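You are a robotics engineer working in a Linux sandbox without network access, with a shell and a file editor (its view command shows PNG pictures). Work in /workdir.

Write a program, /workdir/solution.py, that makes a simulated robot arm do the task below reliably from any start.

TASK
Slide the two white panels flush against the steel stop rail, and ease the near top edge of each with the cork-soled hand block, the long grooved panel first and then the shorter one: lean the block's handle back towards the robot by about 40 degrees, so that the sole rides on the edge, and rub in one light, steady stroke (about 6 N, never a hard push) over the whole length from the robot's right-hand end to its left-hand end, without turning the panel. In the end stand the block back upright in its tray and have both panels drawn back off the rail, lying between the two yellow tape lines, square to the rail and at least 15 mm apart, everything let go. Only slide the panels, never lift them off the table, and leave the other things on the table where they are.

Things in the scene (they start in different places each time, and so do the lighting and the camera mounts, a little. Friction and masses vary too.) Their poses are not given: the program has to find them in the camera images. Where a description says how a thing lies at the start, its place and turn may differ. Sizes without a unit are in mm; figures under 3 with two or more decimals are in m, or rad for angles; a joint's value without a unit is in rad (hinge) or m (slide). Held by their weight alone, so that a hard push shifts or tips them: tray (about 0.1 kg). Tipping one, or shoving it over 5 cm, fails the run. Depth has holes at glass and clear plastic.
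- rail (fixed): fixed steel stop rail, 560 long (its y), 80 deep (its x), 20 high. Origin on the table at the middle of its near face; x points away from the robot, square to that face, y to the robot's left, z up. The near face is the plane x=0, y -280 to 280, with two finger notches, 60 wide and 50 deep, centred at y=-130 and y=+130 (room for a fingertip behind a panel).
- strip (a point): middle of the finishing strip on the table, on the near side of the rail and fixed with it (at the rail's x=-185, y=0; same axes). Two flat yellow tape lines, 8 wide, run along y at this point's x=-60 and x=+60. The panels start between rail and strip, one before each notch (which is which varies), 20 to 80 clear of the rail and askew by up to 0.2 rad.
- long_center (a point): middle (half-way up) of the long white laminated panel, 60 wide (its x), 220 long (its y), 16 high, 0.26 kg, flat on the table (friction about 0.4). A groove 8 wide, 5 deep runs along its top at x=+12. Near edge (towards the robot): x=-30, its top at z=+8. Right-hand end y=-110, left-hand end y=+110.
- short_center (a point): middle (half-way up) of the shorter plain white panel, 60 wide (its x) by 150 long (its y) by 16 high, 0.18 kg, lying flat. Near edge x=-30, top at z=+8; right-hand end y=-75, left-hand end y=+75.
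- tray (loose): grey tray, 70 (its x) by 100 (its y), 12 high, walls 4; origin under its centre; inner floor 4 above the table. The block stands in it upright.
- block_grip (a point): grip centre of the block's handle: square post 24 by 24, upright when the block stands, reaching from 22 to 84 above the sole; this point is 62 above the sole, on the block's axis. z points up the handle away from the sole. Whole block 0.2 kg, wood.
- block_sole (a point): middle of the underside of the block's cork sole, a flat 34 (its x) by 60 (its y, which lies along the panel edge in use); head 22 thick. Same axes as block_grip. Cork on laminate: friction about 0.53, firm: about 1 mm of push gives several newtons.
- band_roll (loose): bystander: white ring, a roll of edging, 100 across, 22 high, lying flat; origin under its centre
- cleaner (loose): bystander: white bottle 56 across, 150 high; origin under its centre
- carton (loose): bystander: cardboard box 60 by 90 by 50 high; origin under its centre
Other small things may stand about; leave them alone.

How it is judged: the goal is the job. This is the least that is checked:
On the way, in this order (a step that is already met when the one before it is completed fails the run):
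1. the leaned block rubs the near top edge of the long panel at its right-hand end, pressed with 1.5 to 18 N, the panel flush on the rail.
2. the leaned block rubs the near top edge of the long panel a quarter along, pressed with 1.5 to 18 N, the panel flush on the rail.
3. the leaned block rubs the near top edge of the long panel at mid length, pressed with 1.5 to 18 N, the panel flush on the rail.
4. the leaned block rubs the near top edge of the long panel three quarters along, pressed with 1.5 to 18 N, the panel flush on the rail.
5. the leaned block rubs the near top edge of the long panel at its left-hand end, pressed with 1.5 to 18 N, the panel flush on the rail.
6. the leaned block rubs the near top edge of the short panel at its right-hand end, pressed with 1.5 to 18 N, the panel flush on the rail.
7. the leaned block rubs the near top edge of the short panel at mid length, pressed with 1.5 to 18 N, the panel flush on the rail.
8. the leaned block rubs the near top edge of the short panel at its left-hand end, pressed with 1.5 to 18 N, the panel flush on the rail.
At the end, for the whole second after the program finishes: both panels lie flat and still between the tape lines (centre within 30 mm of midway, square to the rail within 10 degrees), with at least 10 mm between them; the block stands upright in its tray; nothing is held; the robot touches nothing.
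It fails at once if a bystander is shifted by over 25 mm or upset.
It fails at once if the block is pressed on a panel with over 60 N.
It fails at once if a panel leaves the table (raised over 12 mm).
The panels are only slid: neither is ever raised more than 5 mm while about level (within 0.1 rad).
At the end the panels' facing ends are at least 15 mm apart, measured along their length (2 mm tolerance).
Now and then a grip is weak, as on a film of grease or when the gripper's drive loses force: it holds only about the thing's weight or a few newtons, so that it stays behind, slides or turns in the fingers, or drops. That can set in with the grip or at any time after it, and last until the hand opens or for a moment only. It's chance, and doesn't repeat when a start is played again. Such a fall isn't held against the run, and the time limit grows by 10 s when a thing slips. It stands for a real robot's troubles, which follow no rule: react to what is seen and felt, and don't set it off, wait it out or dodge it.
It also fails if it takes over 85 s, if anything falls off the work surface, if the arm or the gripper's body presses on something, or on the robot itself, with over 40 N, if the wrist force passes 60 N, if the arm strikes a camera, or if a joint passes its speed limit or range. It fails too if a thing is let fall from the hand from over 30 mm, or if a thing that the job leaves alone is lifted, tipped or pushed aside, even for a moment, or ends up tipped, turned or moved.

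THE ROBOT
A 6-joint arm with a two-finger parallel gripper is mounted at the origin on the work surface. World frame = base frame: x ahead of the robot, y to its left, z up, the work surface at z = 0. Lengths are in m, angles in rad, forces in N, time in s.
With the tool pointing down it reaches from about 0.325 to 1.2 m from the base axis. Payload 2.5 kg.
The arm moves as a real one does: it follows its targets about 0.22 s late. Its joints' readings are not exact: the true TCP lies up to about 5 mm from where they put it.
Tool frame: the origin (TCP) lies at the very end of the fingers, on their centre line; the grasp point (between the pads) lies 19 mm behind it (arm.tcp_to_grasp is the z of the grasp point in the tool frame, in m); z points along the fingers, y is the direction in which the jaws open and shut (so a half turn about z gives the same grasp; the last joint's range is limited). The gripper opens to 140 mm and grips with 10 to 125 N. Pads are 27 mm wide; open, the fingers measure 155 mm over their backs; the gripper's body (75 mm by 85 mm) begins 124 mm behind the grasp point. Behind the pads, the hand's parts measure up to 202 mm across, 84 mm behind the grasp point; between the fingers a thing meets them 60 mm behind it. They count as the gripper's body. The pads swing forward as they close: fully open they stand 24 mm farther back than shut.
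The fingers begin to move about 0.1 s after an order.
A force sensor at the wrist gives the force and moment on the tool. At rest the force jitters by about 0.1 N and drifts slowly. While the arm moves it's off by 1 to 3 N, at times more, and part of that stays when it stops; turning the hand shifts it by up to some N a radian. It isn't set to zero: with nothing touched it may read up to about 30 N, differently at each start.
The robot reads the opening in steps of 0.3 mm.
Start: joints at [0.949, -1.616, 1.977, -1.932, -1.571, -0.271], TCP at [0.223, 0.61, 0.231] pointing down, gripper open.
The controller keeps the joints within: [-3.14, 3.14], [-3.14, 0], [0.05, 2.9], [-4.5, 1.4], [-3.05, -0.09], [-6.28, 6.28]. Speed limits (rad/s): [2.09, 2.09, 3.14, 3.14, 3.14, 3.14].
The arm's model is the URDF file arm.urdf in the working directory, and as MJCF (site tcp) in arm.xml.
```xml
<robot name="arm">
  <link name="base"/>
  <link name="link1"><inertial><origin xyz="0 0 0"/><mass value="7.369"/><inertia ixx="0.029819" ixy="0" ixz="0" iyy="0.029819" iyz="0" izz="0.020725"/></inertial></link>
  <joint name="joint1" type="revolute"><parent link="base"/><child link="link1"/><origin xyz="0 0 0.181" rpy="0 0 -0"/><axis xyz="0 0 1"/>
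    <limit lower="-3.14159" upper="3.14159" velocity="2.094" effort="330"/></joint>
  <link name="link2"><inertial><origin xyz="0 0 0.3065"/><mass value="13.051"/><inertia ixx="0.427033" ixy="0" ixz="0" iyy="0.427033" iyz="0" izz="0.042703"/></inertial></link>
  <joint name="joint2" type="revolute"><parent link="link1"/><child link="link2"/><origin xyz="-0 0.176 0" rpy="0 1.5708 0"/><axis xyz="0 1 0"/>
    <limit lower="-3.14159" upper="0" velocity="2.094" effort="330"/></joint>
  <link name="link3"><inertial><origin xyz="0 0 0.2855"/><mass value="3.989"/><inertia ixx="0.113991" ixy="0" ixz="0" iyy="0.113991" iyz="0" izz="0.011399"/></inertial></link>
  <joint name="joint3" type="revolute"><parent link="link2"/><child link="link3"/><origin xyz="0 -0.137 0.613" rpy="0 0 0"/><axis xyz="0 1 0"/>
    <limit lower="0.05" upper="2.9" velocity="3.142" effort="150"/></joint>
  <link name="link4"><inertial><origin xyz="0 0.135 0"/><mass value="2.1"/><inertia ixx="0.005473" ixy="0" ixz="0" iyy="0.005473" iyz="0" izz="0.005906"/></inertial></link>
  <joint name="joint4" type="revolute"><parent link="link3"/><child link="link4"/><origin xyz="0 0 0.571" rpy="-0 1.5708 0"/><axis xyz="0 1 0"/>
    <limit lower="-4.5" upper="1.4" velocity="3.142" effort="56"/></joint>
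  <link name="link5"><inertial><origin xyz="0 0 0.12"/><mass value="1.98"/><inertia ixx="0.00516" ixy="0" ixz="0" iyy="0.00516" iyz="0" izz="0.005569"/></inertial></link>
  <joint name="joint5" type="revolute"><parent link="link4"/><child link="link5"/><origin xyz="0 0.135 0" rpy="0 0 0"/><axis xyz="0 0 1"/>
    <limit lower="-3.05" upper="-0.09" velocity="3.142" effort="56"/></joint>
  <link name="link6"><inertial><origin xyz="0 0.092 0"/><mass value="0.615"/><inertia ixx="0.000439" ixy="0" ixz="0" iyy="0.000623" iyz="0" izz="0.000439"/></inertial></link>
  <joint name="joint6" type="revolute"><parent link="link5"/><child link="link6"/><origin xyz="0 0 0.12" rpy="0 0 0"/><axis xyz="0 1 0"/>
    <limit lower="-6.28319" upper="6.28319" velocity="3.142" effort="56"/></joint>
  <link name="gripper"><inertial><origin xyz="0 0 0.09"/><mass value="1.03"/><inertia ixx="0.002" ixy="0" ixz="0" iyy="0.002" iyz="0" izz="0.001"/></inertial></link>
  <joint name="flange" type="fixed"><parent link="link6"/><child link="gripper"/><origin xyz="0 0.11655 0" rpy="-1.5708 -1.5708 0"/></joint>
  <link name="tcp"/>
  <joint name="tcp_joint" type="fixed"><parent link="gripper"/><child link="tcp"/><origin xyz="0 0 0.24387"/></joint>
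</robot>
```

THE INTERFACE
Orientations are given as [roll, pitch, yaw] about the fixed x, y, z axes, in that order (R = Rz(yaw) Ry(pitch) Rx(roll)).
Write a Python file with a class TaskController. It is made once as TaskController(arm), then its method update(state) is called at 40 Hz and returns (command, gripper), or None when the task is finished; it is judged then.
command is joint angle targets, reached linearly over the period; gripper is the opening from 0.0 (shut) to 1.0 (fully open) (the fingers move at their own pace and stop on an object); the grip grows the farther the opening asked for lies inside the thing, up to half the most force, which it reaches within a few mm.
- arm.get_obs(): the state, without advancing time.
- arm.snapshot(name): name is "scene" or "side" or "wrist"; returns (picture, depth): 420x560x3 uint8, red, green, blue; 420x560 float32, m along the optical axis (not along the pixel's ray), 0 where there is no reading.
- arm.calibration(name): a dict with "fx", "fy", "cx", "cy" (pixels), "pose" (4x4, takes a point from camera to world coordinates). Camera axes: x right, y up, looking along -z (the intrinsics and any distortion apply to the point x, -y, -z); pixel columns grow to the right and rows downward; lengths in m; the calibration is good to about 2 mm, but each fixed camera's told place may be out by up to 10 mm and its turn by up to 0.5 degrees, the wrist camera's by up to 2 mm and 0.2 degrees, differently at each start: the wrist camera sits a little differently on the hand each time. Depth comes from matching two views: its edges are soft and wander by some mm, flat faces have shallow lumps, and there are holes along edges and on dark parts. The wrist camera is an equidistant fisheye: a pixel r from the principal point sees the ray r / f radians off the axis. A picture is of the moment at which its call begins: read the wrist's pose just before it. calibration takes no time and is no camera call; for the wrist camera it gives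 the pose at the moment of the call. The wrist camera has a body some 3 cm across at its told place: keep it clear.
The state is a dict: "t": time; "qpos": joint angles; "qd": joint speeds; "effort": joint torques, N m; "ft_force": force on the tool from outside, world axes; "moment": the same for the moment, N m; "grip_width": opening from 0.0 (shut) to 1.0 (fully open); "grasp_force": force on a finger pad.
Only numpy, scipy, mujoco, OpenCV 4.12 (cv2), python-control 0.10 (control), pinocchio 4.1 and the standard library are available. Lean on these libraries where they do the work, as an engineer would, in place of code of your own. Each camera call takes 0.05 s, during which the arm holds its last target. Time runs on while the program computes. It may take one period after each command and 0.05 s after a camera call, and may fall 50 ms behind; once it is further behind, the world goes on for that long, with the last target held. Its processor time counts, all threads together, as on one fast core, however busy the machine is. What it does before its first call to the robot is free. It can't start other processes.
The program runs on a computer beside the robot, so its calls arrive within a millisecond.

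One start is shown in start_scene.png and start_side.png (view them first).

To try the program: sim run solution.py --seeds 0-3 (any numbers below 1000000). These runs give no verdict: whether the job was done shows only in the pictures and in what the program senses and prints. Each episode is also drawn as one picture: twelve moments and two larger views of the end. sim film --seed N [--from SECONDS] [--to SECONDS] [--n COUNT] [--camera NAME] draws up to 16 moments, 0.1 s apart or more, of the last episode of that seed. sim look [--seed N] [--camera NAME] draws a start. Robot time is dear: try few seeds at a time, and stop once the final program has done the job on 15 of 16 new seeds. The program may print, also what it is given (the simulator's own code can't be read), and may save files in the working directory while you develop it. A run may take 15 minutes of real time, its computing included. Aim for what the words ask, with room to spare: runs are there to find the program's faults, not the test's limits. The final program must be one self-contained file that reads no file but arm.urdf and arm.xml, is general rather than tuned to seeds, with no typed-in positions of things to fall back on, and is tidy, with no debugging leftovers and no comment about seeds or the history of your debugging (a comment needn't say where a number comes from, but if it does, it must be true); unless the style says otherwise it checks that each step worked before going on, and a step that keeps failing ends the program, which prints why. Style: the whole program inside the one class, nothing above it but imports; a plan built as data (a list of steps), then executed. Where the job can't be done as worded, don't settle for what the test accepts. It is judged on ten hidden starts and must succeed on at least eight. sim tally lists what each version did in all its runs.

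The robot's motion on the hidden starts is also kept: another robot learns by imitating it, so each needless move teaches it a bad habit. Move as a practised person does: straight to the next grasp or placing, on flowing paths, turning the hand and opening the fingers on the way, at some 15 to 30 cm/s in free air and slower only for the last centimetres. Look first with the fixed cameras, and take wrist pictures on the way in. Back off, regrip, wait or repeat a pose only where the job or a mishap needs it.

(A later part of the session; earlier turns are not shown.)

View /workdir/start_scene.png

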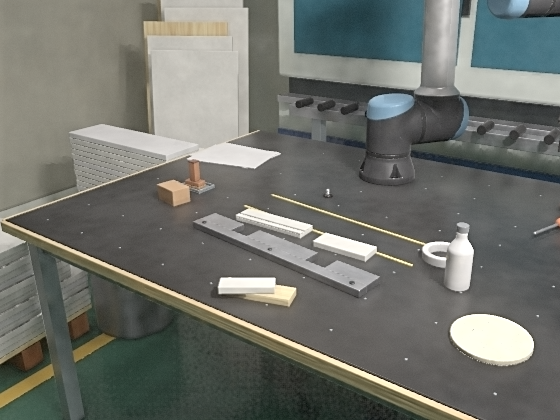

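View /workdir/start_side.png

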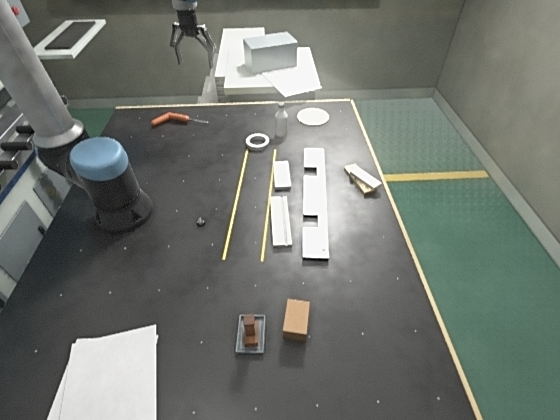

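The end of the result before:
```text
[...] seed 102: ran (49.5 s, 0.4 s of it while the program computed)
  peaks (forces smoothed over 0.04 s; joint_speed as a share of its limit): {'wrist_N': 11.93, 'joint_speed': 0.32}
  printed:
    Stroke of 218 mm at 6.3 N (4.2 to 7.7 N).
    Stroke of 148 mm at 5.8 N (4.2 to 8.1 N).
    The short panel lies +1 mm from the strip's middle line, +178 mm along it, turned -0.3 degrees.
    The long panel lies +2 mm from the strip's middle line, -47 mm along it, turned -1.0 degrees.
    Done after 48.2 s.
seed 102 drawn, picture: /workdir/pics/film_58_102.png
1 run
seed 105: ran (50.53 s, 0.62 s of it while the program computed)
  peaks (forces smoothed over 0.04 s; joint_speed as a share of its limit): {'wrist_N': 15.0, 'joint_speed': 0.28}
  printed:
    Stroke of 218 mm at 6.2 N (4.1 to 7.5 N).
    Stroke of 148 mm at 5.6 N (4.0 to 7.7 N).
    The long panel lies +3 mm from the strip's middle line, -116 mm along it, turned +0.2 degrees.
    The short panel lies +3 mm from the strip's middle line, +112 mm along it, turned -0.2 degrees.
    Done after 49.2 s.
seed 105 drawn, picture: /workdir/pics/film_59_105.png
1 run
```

```bash
cd /workdir; python3 -c "
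import cv2,numpy as np
a=cv2.imread('pics/film_58_102.png')[675:,600:];b=cv2.resize(cv2.imread('pics/look_8.png'),(600,450))
cv2.imwrite('p.png',cv2.resize(np.hstack([b[170:370,230:400],a[170:370,230:400]]),None,fx=4,fy=4,interpolation=cv2.INTER_CUBIC))"; sim run solution.py --seeds 200-207 | grep -v drawn
```

View /workdir/p.png

```text
seed 200: ran (51.01 s, 0.38 s of it while the program computed)
  peaks (forces smoothed over 0.04 s; joint_speed as a share of its limit): {'wrist_N': 14.17, 'joint_speed': 0.35}
  printed:
    Stroke of 218 mm at 5.9 N (4.2 to 8.0 N).
    Stroke of 148 mm at 6.4 N (4.3 to 8.0 N).
    The short panel lies -1 mm from the strip's middle line, -134 mm along it, turned +0.8 degrees.
    The long panel lies +0 mm from the strip's middle line, +111 mm along it, turned +0.8 degrees.
    Done after 49.7 s.
seed 201: ran (51.52 s, 0.39 s of it while the program computed)
  peaks (forces smoothed over 0.04 s; joint_speed as a share of its limit): {'wrist_N': 12.91, 'joint_speed': 0.28}
  printed:
    Stroke of 218 mm at 6.2 N (4.3 to 8.4 N).
    Stroke of 148 mm at 6.6 N (3.9 to 8.5 N).
    The short panel lies +1 mm from the strip's middle line, -134 mm along it, turned +1.0 degrees.
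    The long panel lies +1 mm from the strip's middle line, +112 mm along it, turned +0.0 degrees.
    Done after 50.2 s.
seed 202: ran (49.96 s, 0.38 s of it while the program computed)
  peaks (forces smoothed over 0.04 s; joint_speed as a share of its limit): {'wrist_N': 13.18, 'joint_speed': 0.3}
  printed:
    Stroke of 218 mm at 6.5 N (4.0 to 8.1 N).
    Stroke of 148 mm at 5.9 N (4.1 to 7.8 N).
    The long panel lies -0 mm from the strip's middle line, -112 mm along it, turned +0.0 degrees.
    The short panel lies +1 mm from the strip's middle line, +130 mm along it, turned -0.0 degrees.
    Done after 48.7 s.
seed 203: ran (51.03 s, 0.38 s of it while the program computed)
  peaks (forces smoothed over 0.04 s; joint_speed as a share of its limit): {'wrist_N': 11.51, 'joint_speed': 0.32}
  printed:
    Stroke of 218 mm at 6.3 N (4.1 to 8.2 N).
    Stroke of 148 mm at 6.4 N (4.1 to 8.3 N).
    The long panel lies +2 mm from the strip's middle line, +166 mm along it, turned +0.0 degrees.
    The short panel lies +1 mm from the strip's middle line, -44 mm along it, turned -1.3 degrees.
    Done after 49.7 s.
seed 204: ran (52.6 s, 0.35 s of it while the program computed)
  peaks (forces smoothed over 0.04 s; joint_speed as a share of its limit): {'wrist_N': 11.47, 'joint_speed': 0.38}
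  printed:
    Stroke of 218 mm at 5.8 N (4.3 to 7.8 N).
    Stroke of 148 mm at 6.5 N (4.1 to 8.6 N).
    The short panel lies -0 mm from the strip's middle line, -135 mm along it, turned +1.3 degrees.
    The long panel lies +1 mm from the strip's middle line, +99 mm along it, turned +0.8 degrees.
    Done after 51.3 s.
seed 205: ran (50.83 s, 0.33 s of it while the program computed)
  peaks (forces smoothed over 0.04 s; joint_speed as a share of its limit): {'wrist_N': 13.48, 'joint_speed': 0.34}
  printed:
    Stroke of 218 mm at 6.5 N (4.2 to 8.2 N).
    Stroke of 148 mm at 6.7 N (4.9 to 8.5 N).
    The short panel lies -1 mm from the strip's middle line, -107 mm along it, turned -0.1 degrees.
    The long panel lies -0 mm from the strip's middle line, +121 mm along it, turned -0.1 degrees.
    Done after 49.5 s.
seed 206: ran (51.42 s, 0.32 s of it while the program computed)
  peaks (forces smoothed over 0.04 s; joint_speed as a share of its limit): {'wrist_N': 13.46, 'joint_speed': 0.28}
  printed:
    Stroke of 218 mm at 6.1 N (4.0 to 8.2 N).
    Stroke of 148 mm at 5.7 N (4.0 to 8.2 N).
    The long panel lies +1 mm from the strip's middle line, -114 mm along it, turned -0.4 degrees.
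    The short panel lies +2 mm from the strip's middle line, +129 mm along it, turned +0.6 degrees.
    Done after 50.1 s.
seed 207: ran (53.27 s, 0.62 s of it while the program computed)
  peaks (forces smoothed over 0.04 s; joint_speed as a share of its limit): {'wrist_N': 12.88, 'joint_speed': 0.28}
  printed:
    Stroke of 218 mm at 6.4 N (4.5 to 7.7 N).
    Stroke of 148 mm at 6.0 N (4.3 to 8.2 N).
    The long panel lies +1 mm from the strip's middle line, -113 mm along it, turned -0.5 degrees.
    The short panel lies +0 mm from the strip's middle line, +131 mm along it, turned -0.4 degrees.
    Done after 52.0 s.
8 run
```

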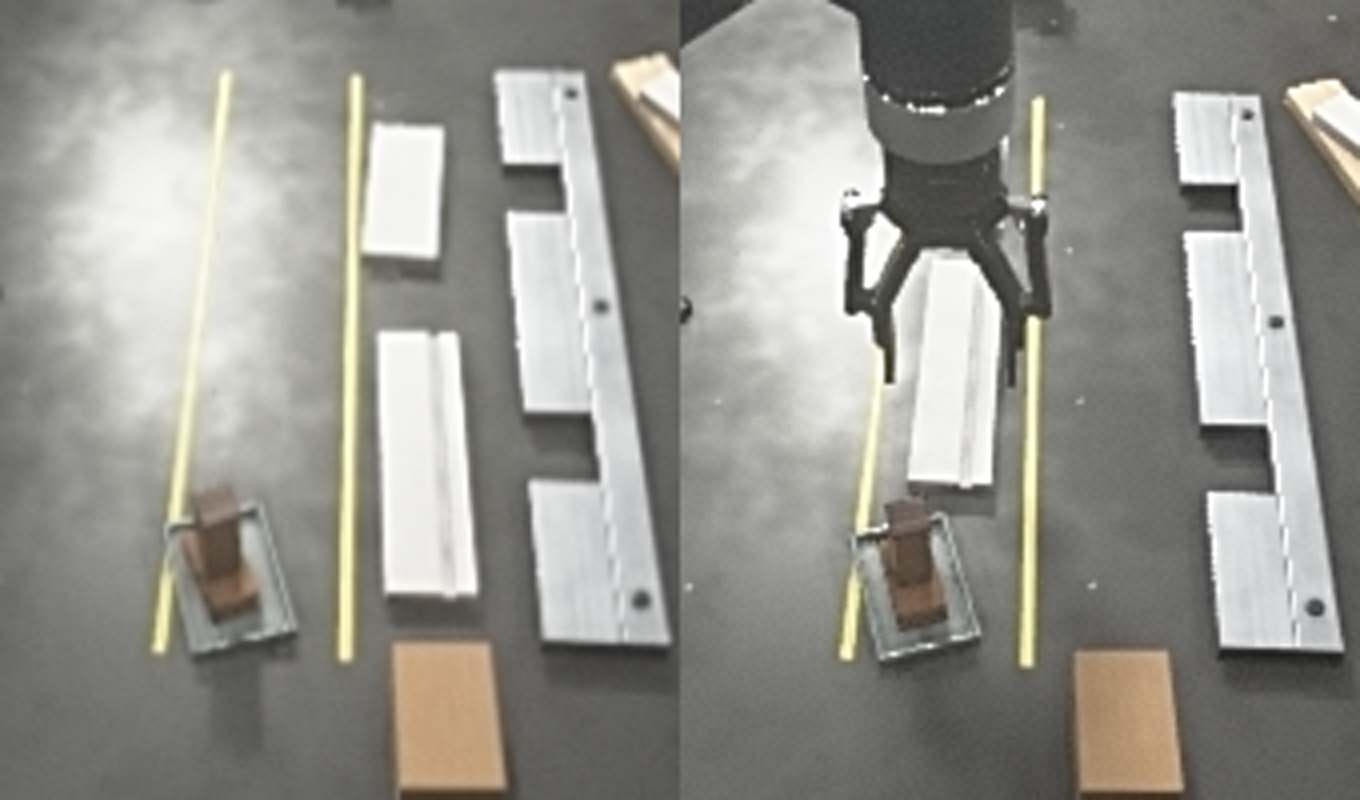

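```bash
cd /workdir; sim run solution.py --seeds 208-215 | grep -v drawn; cat > dev/cmp.py <<'E'
import sys,cv2,numpy as np,glob,os,subprocess
o=[]
for s in range(int(sys.argv[1]),int(sys.argv[2])+1):
    f=subprocess.run(f'sim look --seed {s} --camera side',shell=True,capture_output=True,text=True).stdout.split()[-1]
    e=max(glob.glob(f'pics/film_*_{s}.png'),key=os.path.getmtime)
    a=cv2.imread(e)[675:,600:];b=cv2.resize(cv2.imread(f),(600,450))
    x=cv2.resize(np.hstack([b[100:440,200:420],a[100:440,200:420]]),None,fx=1.5,fy=1.5,interpolation=cv2.INTER_CUBIC);cv2.putText(x,str(s),(5,20),0,.7,(0,255,255),2);o.append(x)
o+=[o[0]*0]*(-len(o)%3)
cv2.imwrite(sys.argv[3],np.vstack([np.hstack(o[i:i+3]) for i in range(0,len(o),3)]))
E
python3 dev/cmp.py 200 207 m.png; python3 dev/cmp.py 208 215 p.png
```

View /workdir/m.png

View /workdir/p.png

```text
seed 208: ran (49.66 s, 0.43 s of it while the program computed)
  peaks (forces smoothed over 0.04 s; joint_speed as a share of its limit): {'wrist_N': 7.53, 'joint_speed': 0.27}
  printed:
    Stroke of 218 mm at 6.5 N (3.9 to 7.9 N).
    Stroke of 148 mm at 6.1 N (4.3 to 8.6 N).
    The long panel lies +2 mm from the strip's middle line, -112 mm along it, turned -0.3 degrees.
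    The short panel lies +3 mm from the strip's middle line, +129 mm along it, turned +0.1 degrees.
    Done after 48.4 s.
seed 209: ran (49.69 s, 0.42 s of it while the program computed)
  peaks (forces smoothed over 0.04 s; joint_speed as a share of its limit): {'wrist_N': 12.39, 'joint_speed': 0.3}
  printed:
    Stroke of 218 mm at 6.2 N (3.9 to 8.5 N).
    Stroke of 148 mm at 5.8 N (4.1 to 8.5 N).
    The long panel lies +1 mm from the strip's middle line, -112 mm along it, turned -0.4 degrees.
    The short panel lies +0 mm from the strip's middle line, +130 mm along it, turned -0.0 degrees.
    Done after 48.4 s.
seed 210: ran (55.39 s, 0.37 s of it while the program computed)
  peaks (forces smoothed over 0.04 s; joint_speed as a share of its limit): {'wrist_N': 12.4, 'joint_speed': 0.3}
  printed:
    16.7 s, take_block: the block slipped on being lifted
    20.0 s, take_block: the block slipped on being lifted
    Stroke of 218 mm at 6.2 N (4.4 to 8.0 N).
    Stroke of 148 mm at 5.9 N (4.4 to 8.1 N).
    The long panel lies +2 mm from the strip's middle line, -112 mm along it, turned -0.5 degrees.
    The short panel lies +2 mm from the strip's middle line, +129 mm along it, turned +0.0 degrees.
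    Done after 54.1 s.
seed 211: ran (52.57 s, 0.42 s of it while the program computed)
  peaks (forces smoothed over 0.04 s; joint_speed as a share of its limit): {'wrist_N': 11.86, 'joint_speed': 0.34}
  printed:
    Stroke of 218 mm at 6.3 N (4.4 to 8.5 N).
    Stroke of 148 mm at 6.7 N (4.0 to 8.6 N).
    The short panel lies -0 mm from the strip's middle line, -134 mm along it, turned +0.8 degrees.
    The long panel lies +1 mm from the strip's middle line, +112 mm along it, turned +0.3 degrees.
    Done after 51.3 s.
seed 212: ran (49.74 s, 0.49 s of it while the program computed)
  peaks (forces smoothed over 0.04 s; joint_speed as a share of its limit): {'wrist_N': 8.66, 'joint_speed': 0.3}
  printed:
    Stroke of 218 mm at 6.3 N (3.9 to 7.9 N).
    Stroke of 148 mm at 5.9 N (4.0 to 8.1 N).
    The long panel lies -1 mm from the strip's middle line, -111 mm along it, turned -0.9 degrees.
    The short panel lies +1 mm from the strip's middle line, +130 mm along it, turned -0.1 degrees.
    Done after 48.4 s.
seed 213: ran (53.17 s, 0.42 s of it while the program computed)
  peaks (forces smoothed over 0.04 s; joint_speed as a share of its limit): {'wrist_N': 13.21, 'joint_speed': 0.36}
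  printed:
    Stroke of 218 mm at 6.2 N (4.2 to 8.8 N).
    Stroke of 148 mm at 6.5 N (4.2 to 8.6 N).
    The short panel lies +1 mm from the strip's middle line, -135 mm along it, turned +0.7 degrees.
    The long panel lies +1 mm from the strip's middle line, +111 mm along it, turned +0.1 degrees.
    Done after 51.9 s.
seed 214: ran (49.31 s, 0.46 s of it while the program computed)
  peaks (forces smoothed over 0.04 s; joint_speed as a share of its limit): {'wrist_N': 14.71, 'joint_speed': 0.3}
  printed:
    Stroke of 218 mm at 6.5 N (4.1 to 8.1 N).
    Stroke of 148 mm at 6.2 N (4.6 to 8.2 N).
    The long panel lies +1 mm from the strip's middle line, -112 mm along it, turned -0.1 degrees.
    The short panel lies +2 mm from the strip's middle line, +131 mm along it, turned -0.6 degrees.
    Done after 48.0 s.
seed 215: ran (51.8 s, 0.33 s of it while the program computed)
  peaks (forces smoothed over 0.04 s; joint_speed as a share of its limit): {'wrist_N': 11.5, 'joint_speed': 0.29}
  printed:
    Stroke of 218 mm at 6.0 N (4.1 to 8.0 N).
    Stroke of 148 mm at 6.4 N (3.9 to 7.9 N).
    The short panel lies +0 mm from the strip's middle line, -135 mm along it, turned +1.0 degrees.
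    The long panel lies +0 mm from the strip's middle line, +112 mm along it, turned +0.4 degrees.
    Done after 50.5 s.
8 run
```

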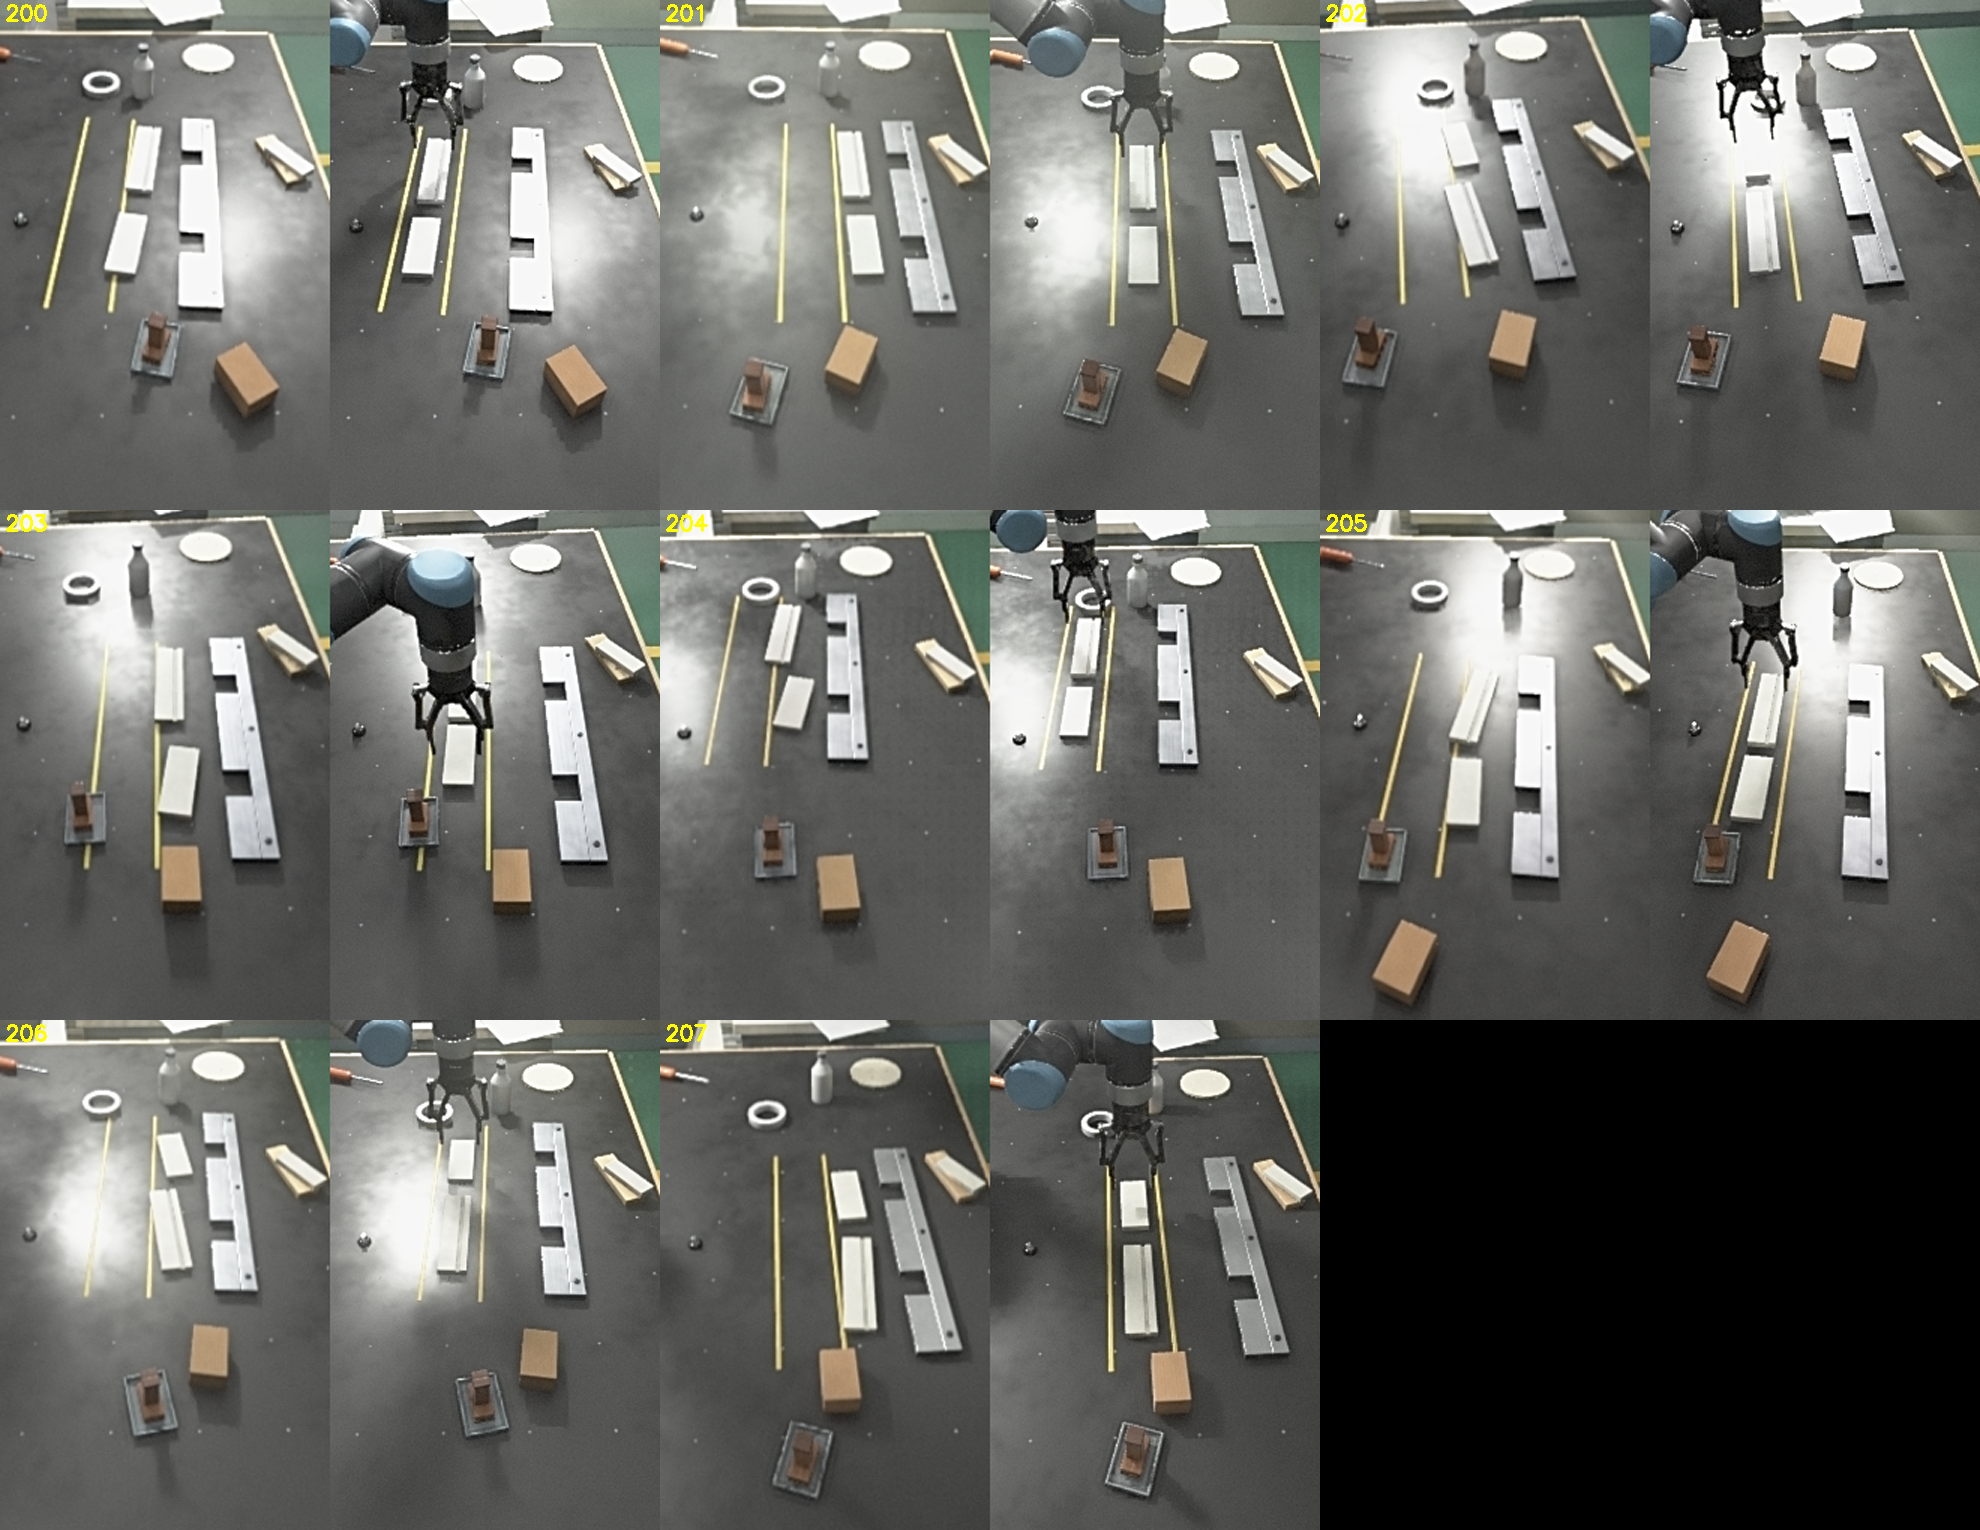

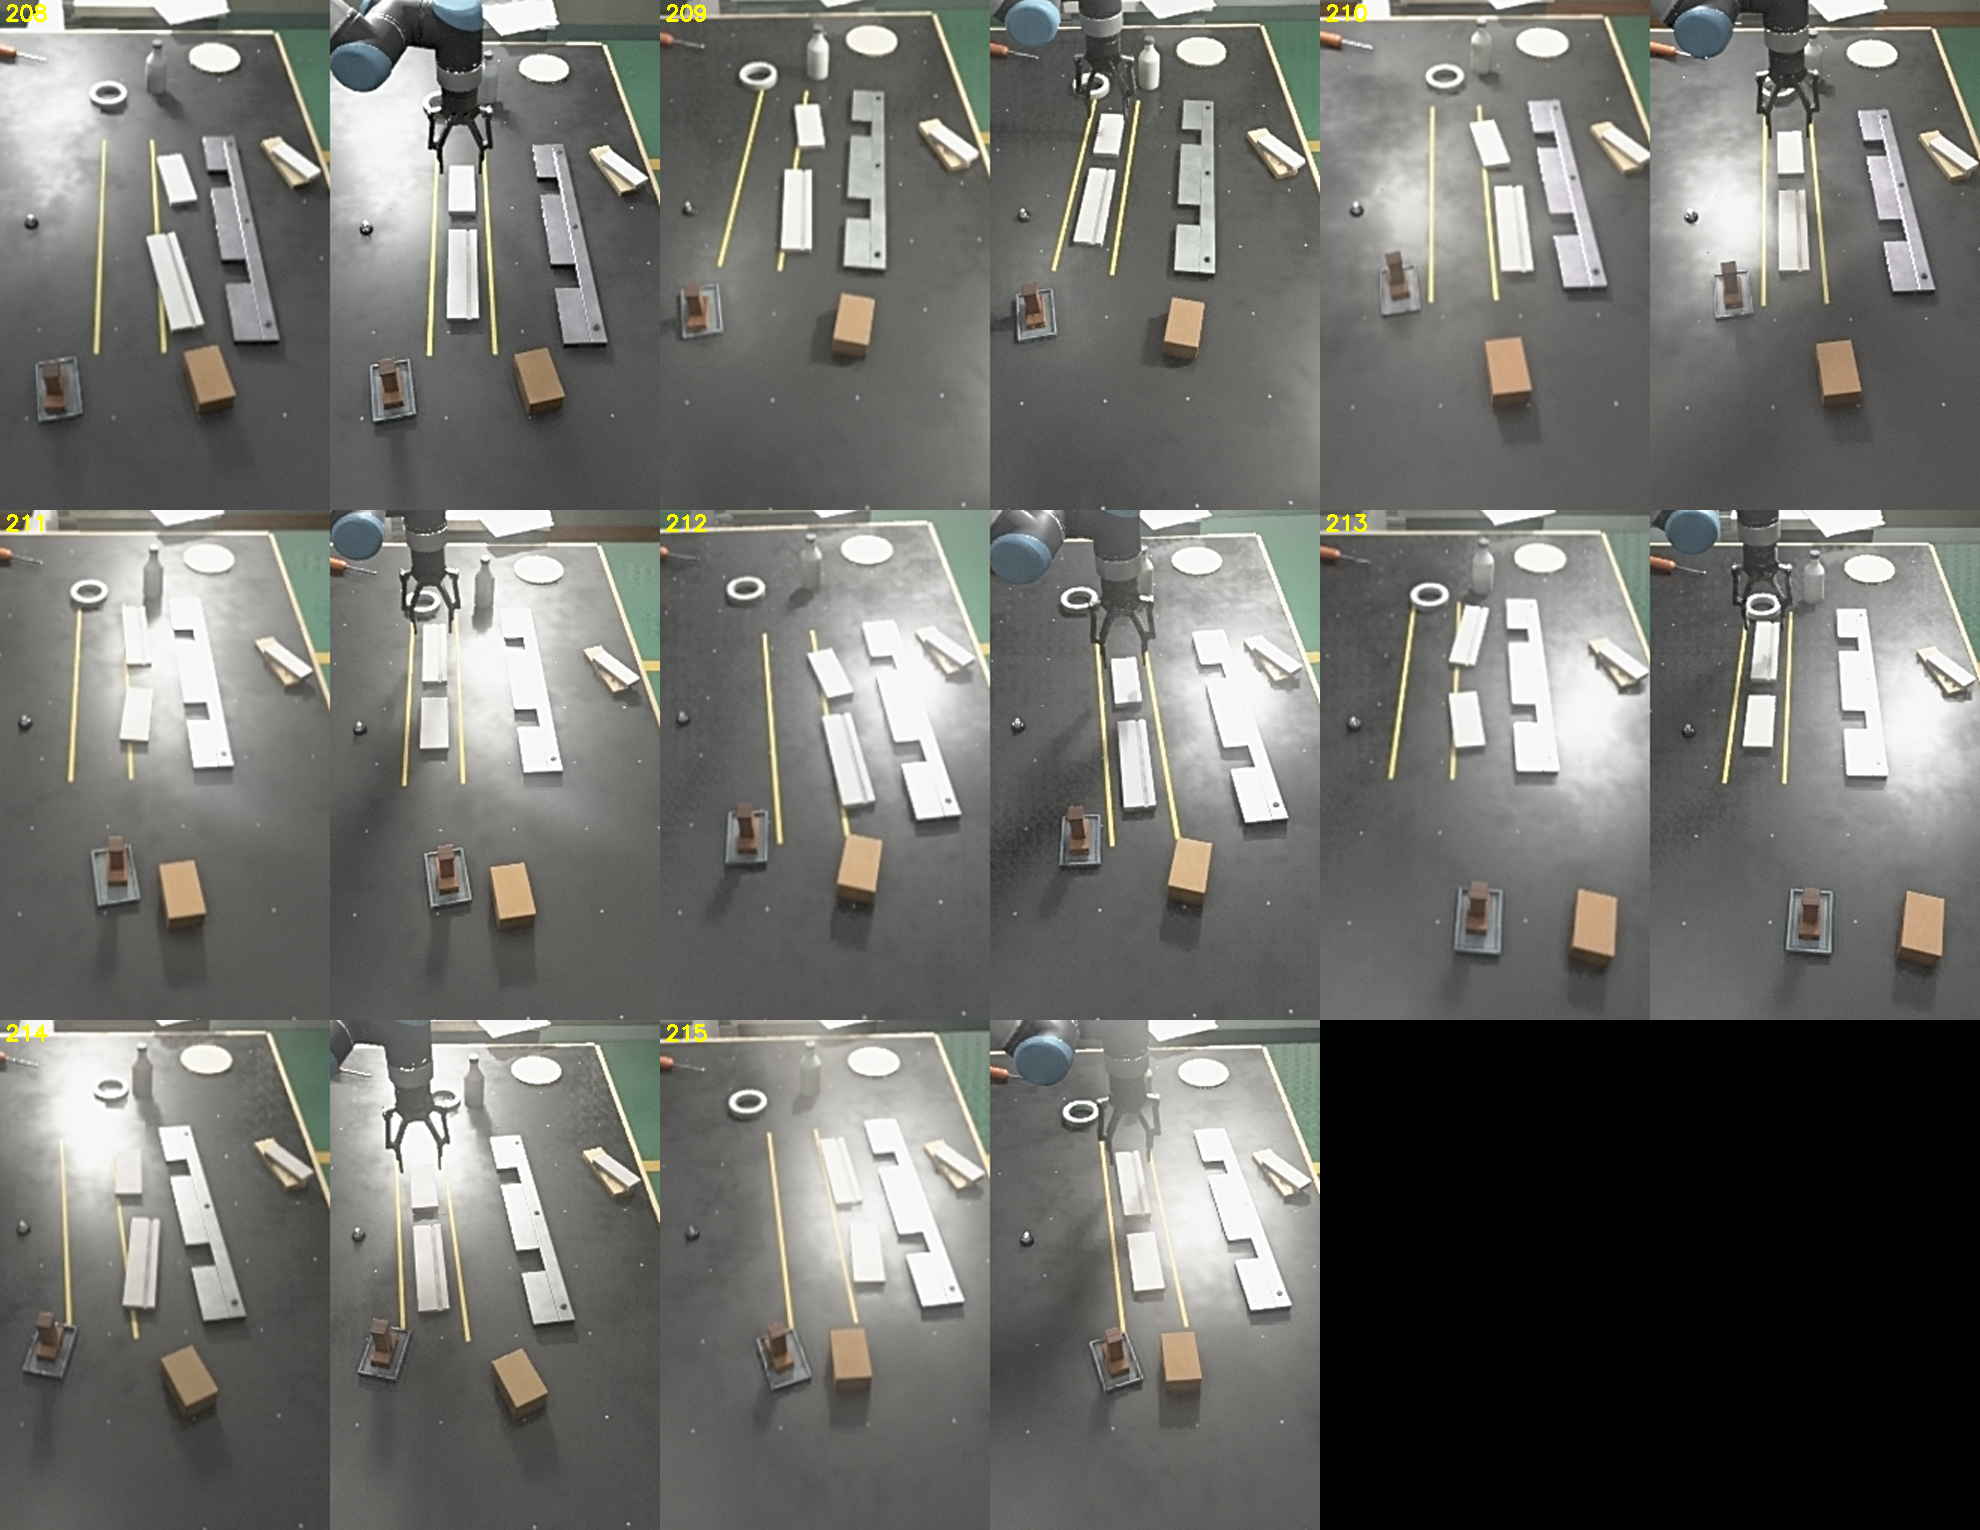

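```bash
cd /workdir; sim film --seed 210 --from 15.5 --to 23 --n 16 --camera wrist; cp $(ls -t pics/part_*_210.png | head -1) m.png; sim run solution.py --seeds 210; sim tally solution.py; awk 'length>120{print FNR}' solution.py; grep -n -i -E "seed|debug|note\(" solution.py; head -12 solution.py
```

View /workdir/m.png

```text
picture: /workdir/pics/part_5_210.png
seed 210: ran (49.02 s, 0.34 s of it while the program computed)
  peaks (forces smoothed over 0.04 s; joint_speed as a share of its limit): {'wrist_N': 12.24, 'joint_speed': 0.3}
  printed:
    Stroke of 218 mm at 6.3 N (4.3 to 7.9 N).
    Stroke of 148 mm at 5.7 N (4.3 to 7.5 N).
    The long panel lies +2 mm from the strip's middle line, -112 mm along it, turned -0.3 degrees.
    The short panel lies +3 mm from the strip's middle line, +129 mm along it, turned +0.3 degrees.
    Done after 47.7 s.
seed 210 drawn, picture: /workdir/pics/film_76_210.png
1 run
versions 1-11: 39 runs
version 12, dev/f_b.py: 1 runs, on seeds 15; peak wrist force 12 N, highest fall 0 mm, largest shift of a thing to be left alone 0 mm
version 13, dev/f_a.py: 1 runs, on seeds 4; peak wrist force 14 N, highest fall 15 mm, largest shift of a thing to be left alone 0 mm
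version 14, dev/f_b.py: 1 runs, on seeds 17; peak wrist force 59 N, highest fall 0 mm, largest shift of a thing to be left alone 0 mm
version 15, dev/f_c.py: 1 runs, on seeds 18; peak wrist force 69 N, highest fall 26 mm, largest shift of a thing to be left alone 0 mm
version 16, dev/f_d.py: 1 runs, on seeds 6; peak wrist force 13 N, highest fall 0 mm, largest shift of a thing to be left alone 0 mm
version 17, dev/f_a.py: 1 runs, on seeds 4; peak wrist force 15 N, highest fall 0 mm, largest shift of a thing to be left alone 0 mm
version 18, dev/f_a.py: 1 runs, on seeds 17; peak wrist force 15 N, highest fall 0 mm, largest shift of a thing to be left alone 0 mm
version 19, dev/f_b.py: 1 runs, on seeds 17; peak wrist force 15 N, highest fall 0 mm, largest shift of a thing to be left alone 0 mm
version 20, dev/f_c.py: 1 runs, on seeds 18; peak wrist force 13 N, highest fall 31 mm, largest shift of a thing to be left alone 0 mm
version 21, dev/f_d.py: 1 runs, on seeds 19; peak wrist force 11 N, highest fall 27 mm, largest shift of a thing to be left alone 0 mm
version 22, solution.py: 8 runs, on seeds 100-107; peak wrist force 15 N, highest fall 0 mm, largest shift of a thing to be left alone 0 mm
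version 23, solution.py as it stands: 19 runs, on seeds 102,105,200-215; peak wrist force 15 N, highest fall 0 mm, largest shift of a thing to be left alone 0 mm
from collections import Counter, deque
from itertools import product
from types import SimpleNamespace

import cv2
import numpy as np
import pinocchio as pin
from scipy.optimize import least_squares
from scipy.spatial import cKDTree
from scipy.special import expit
```

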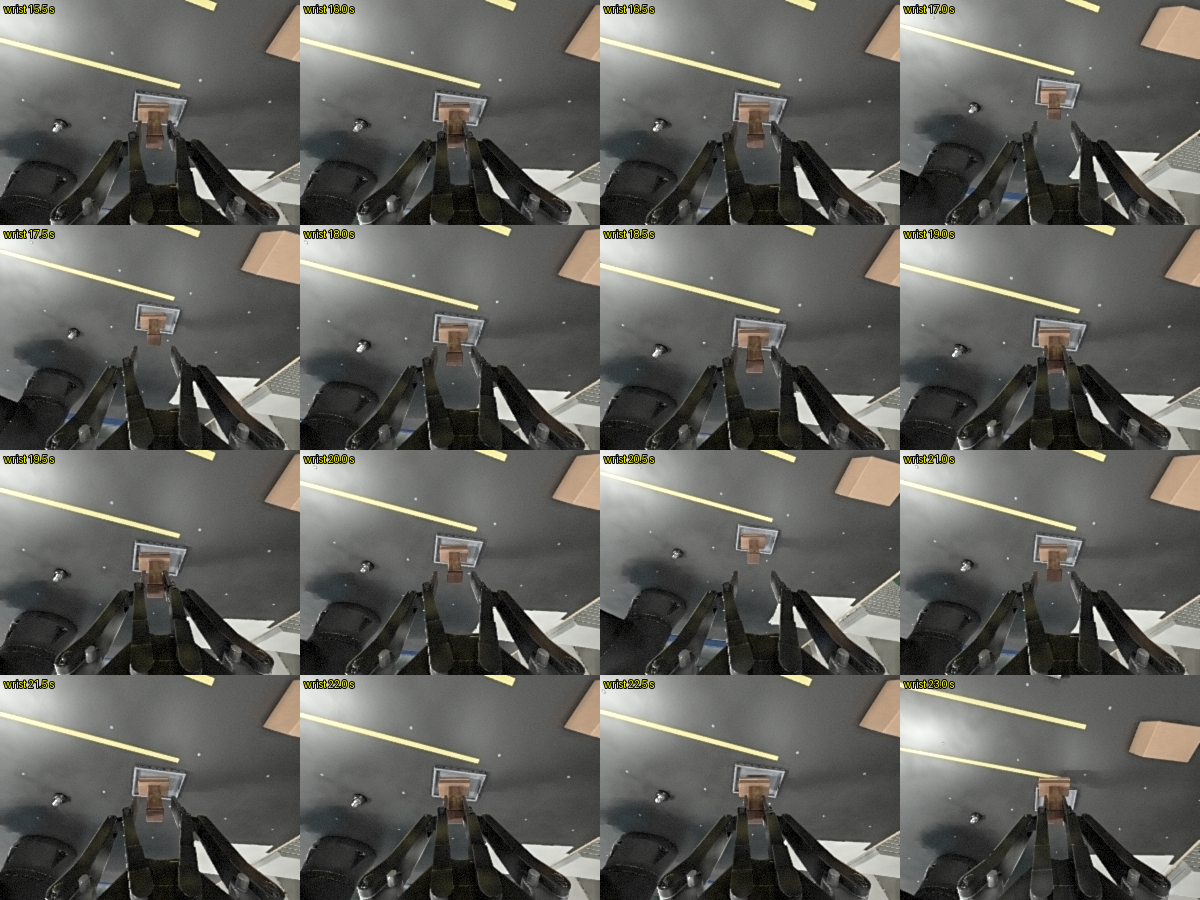

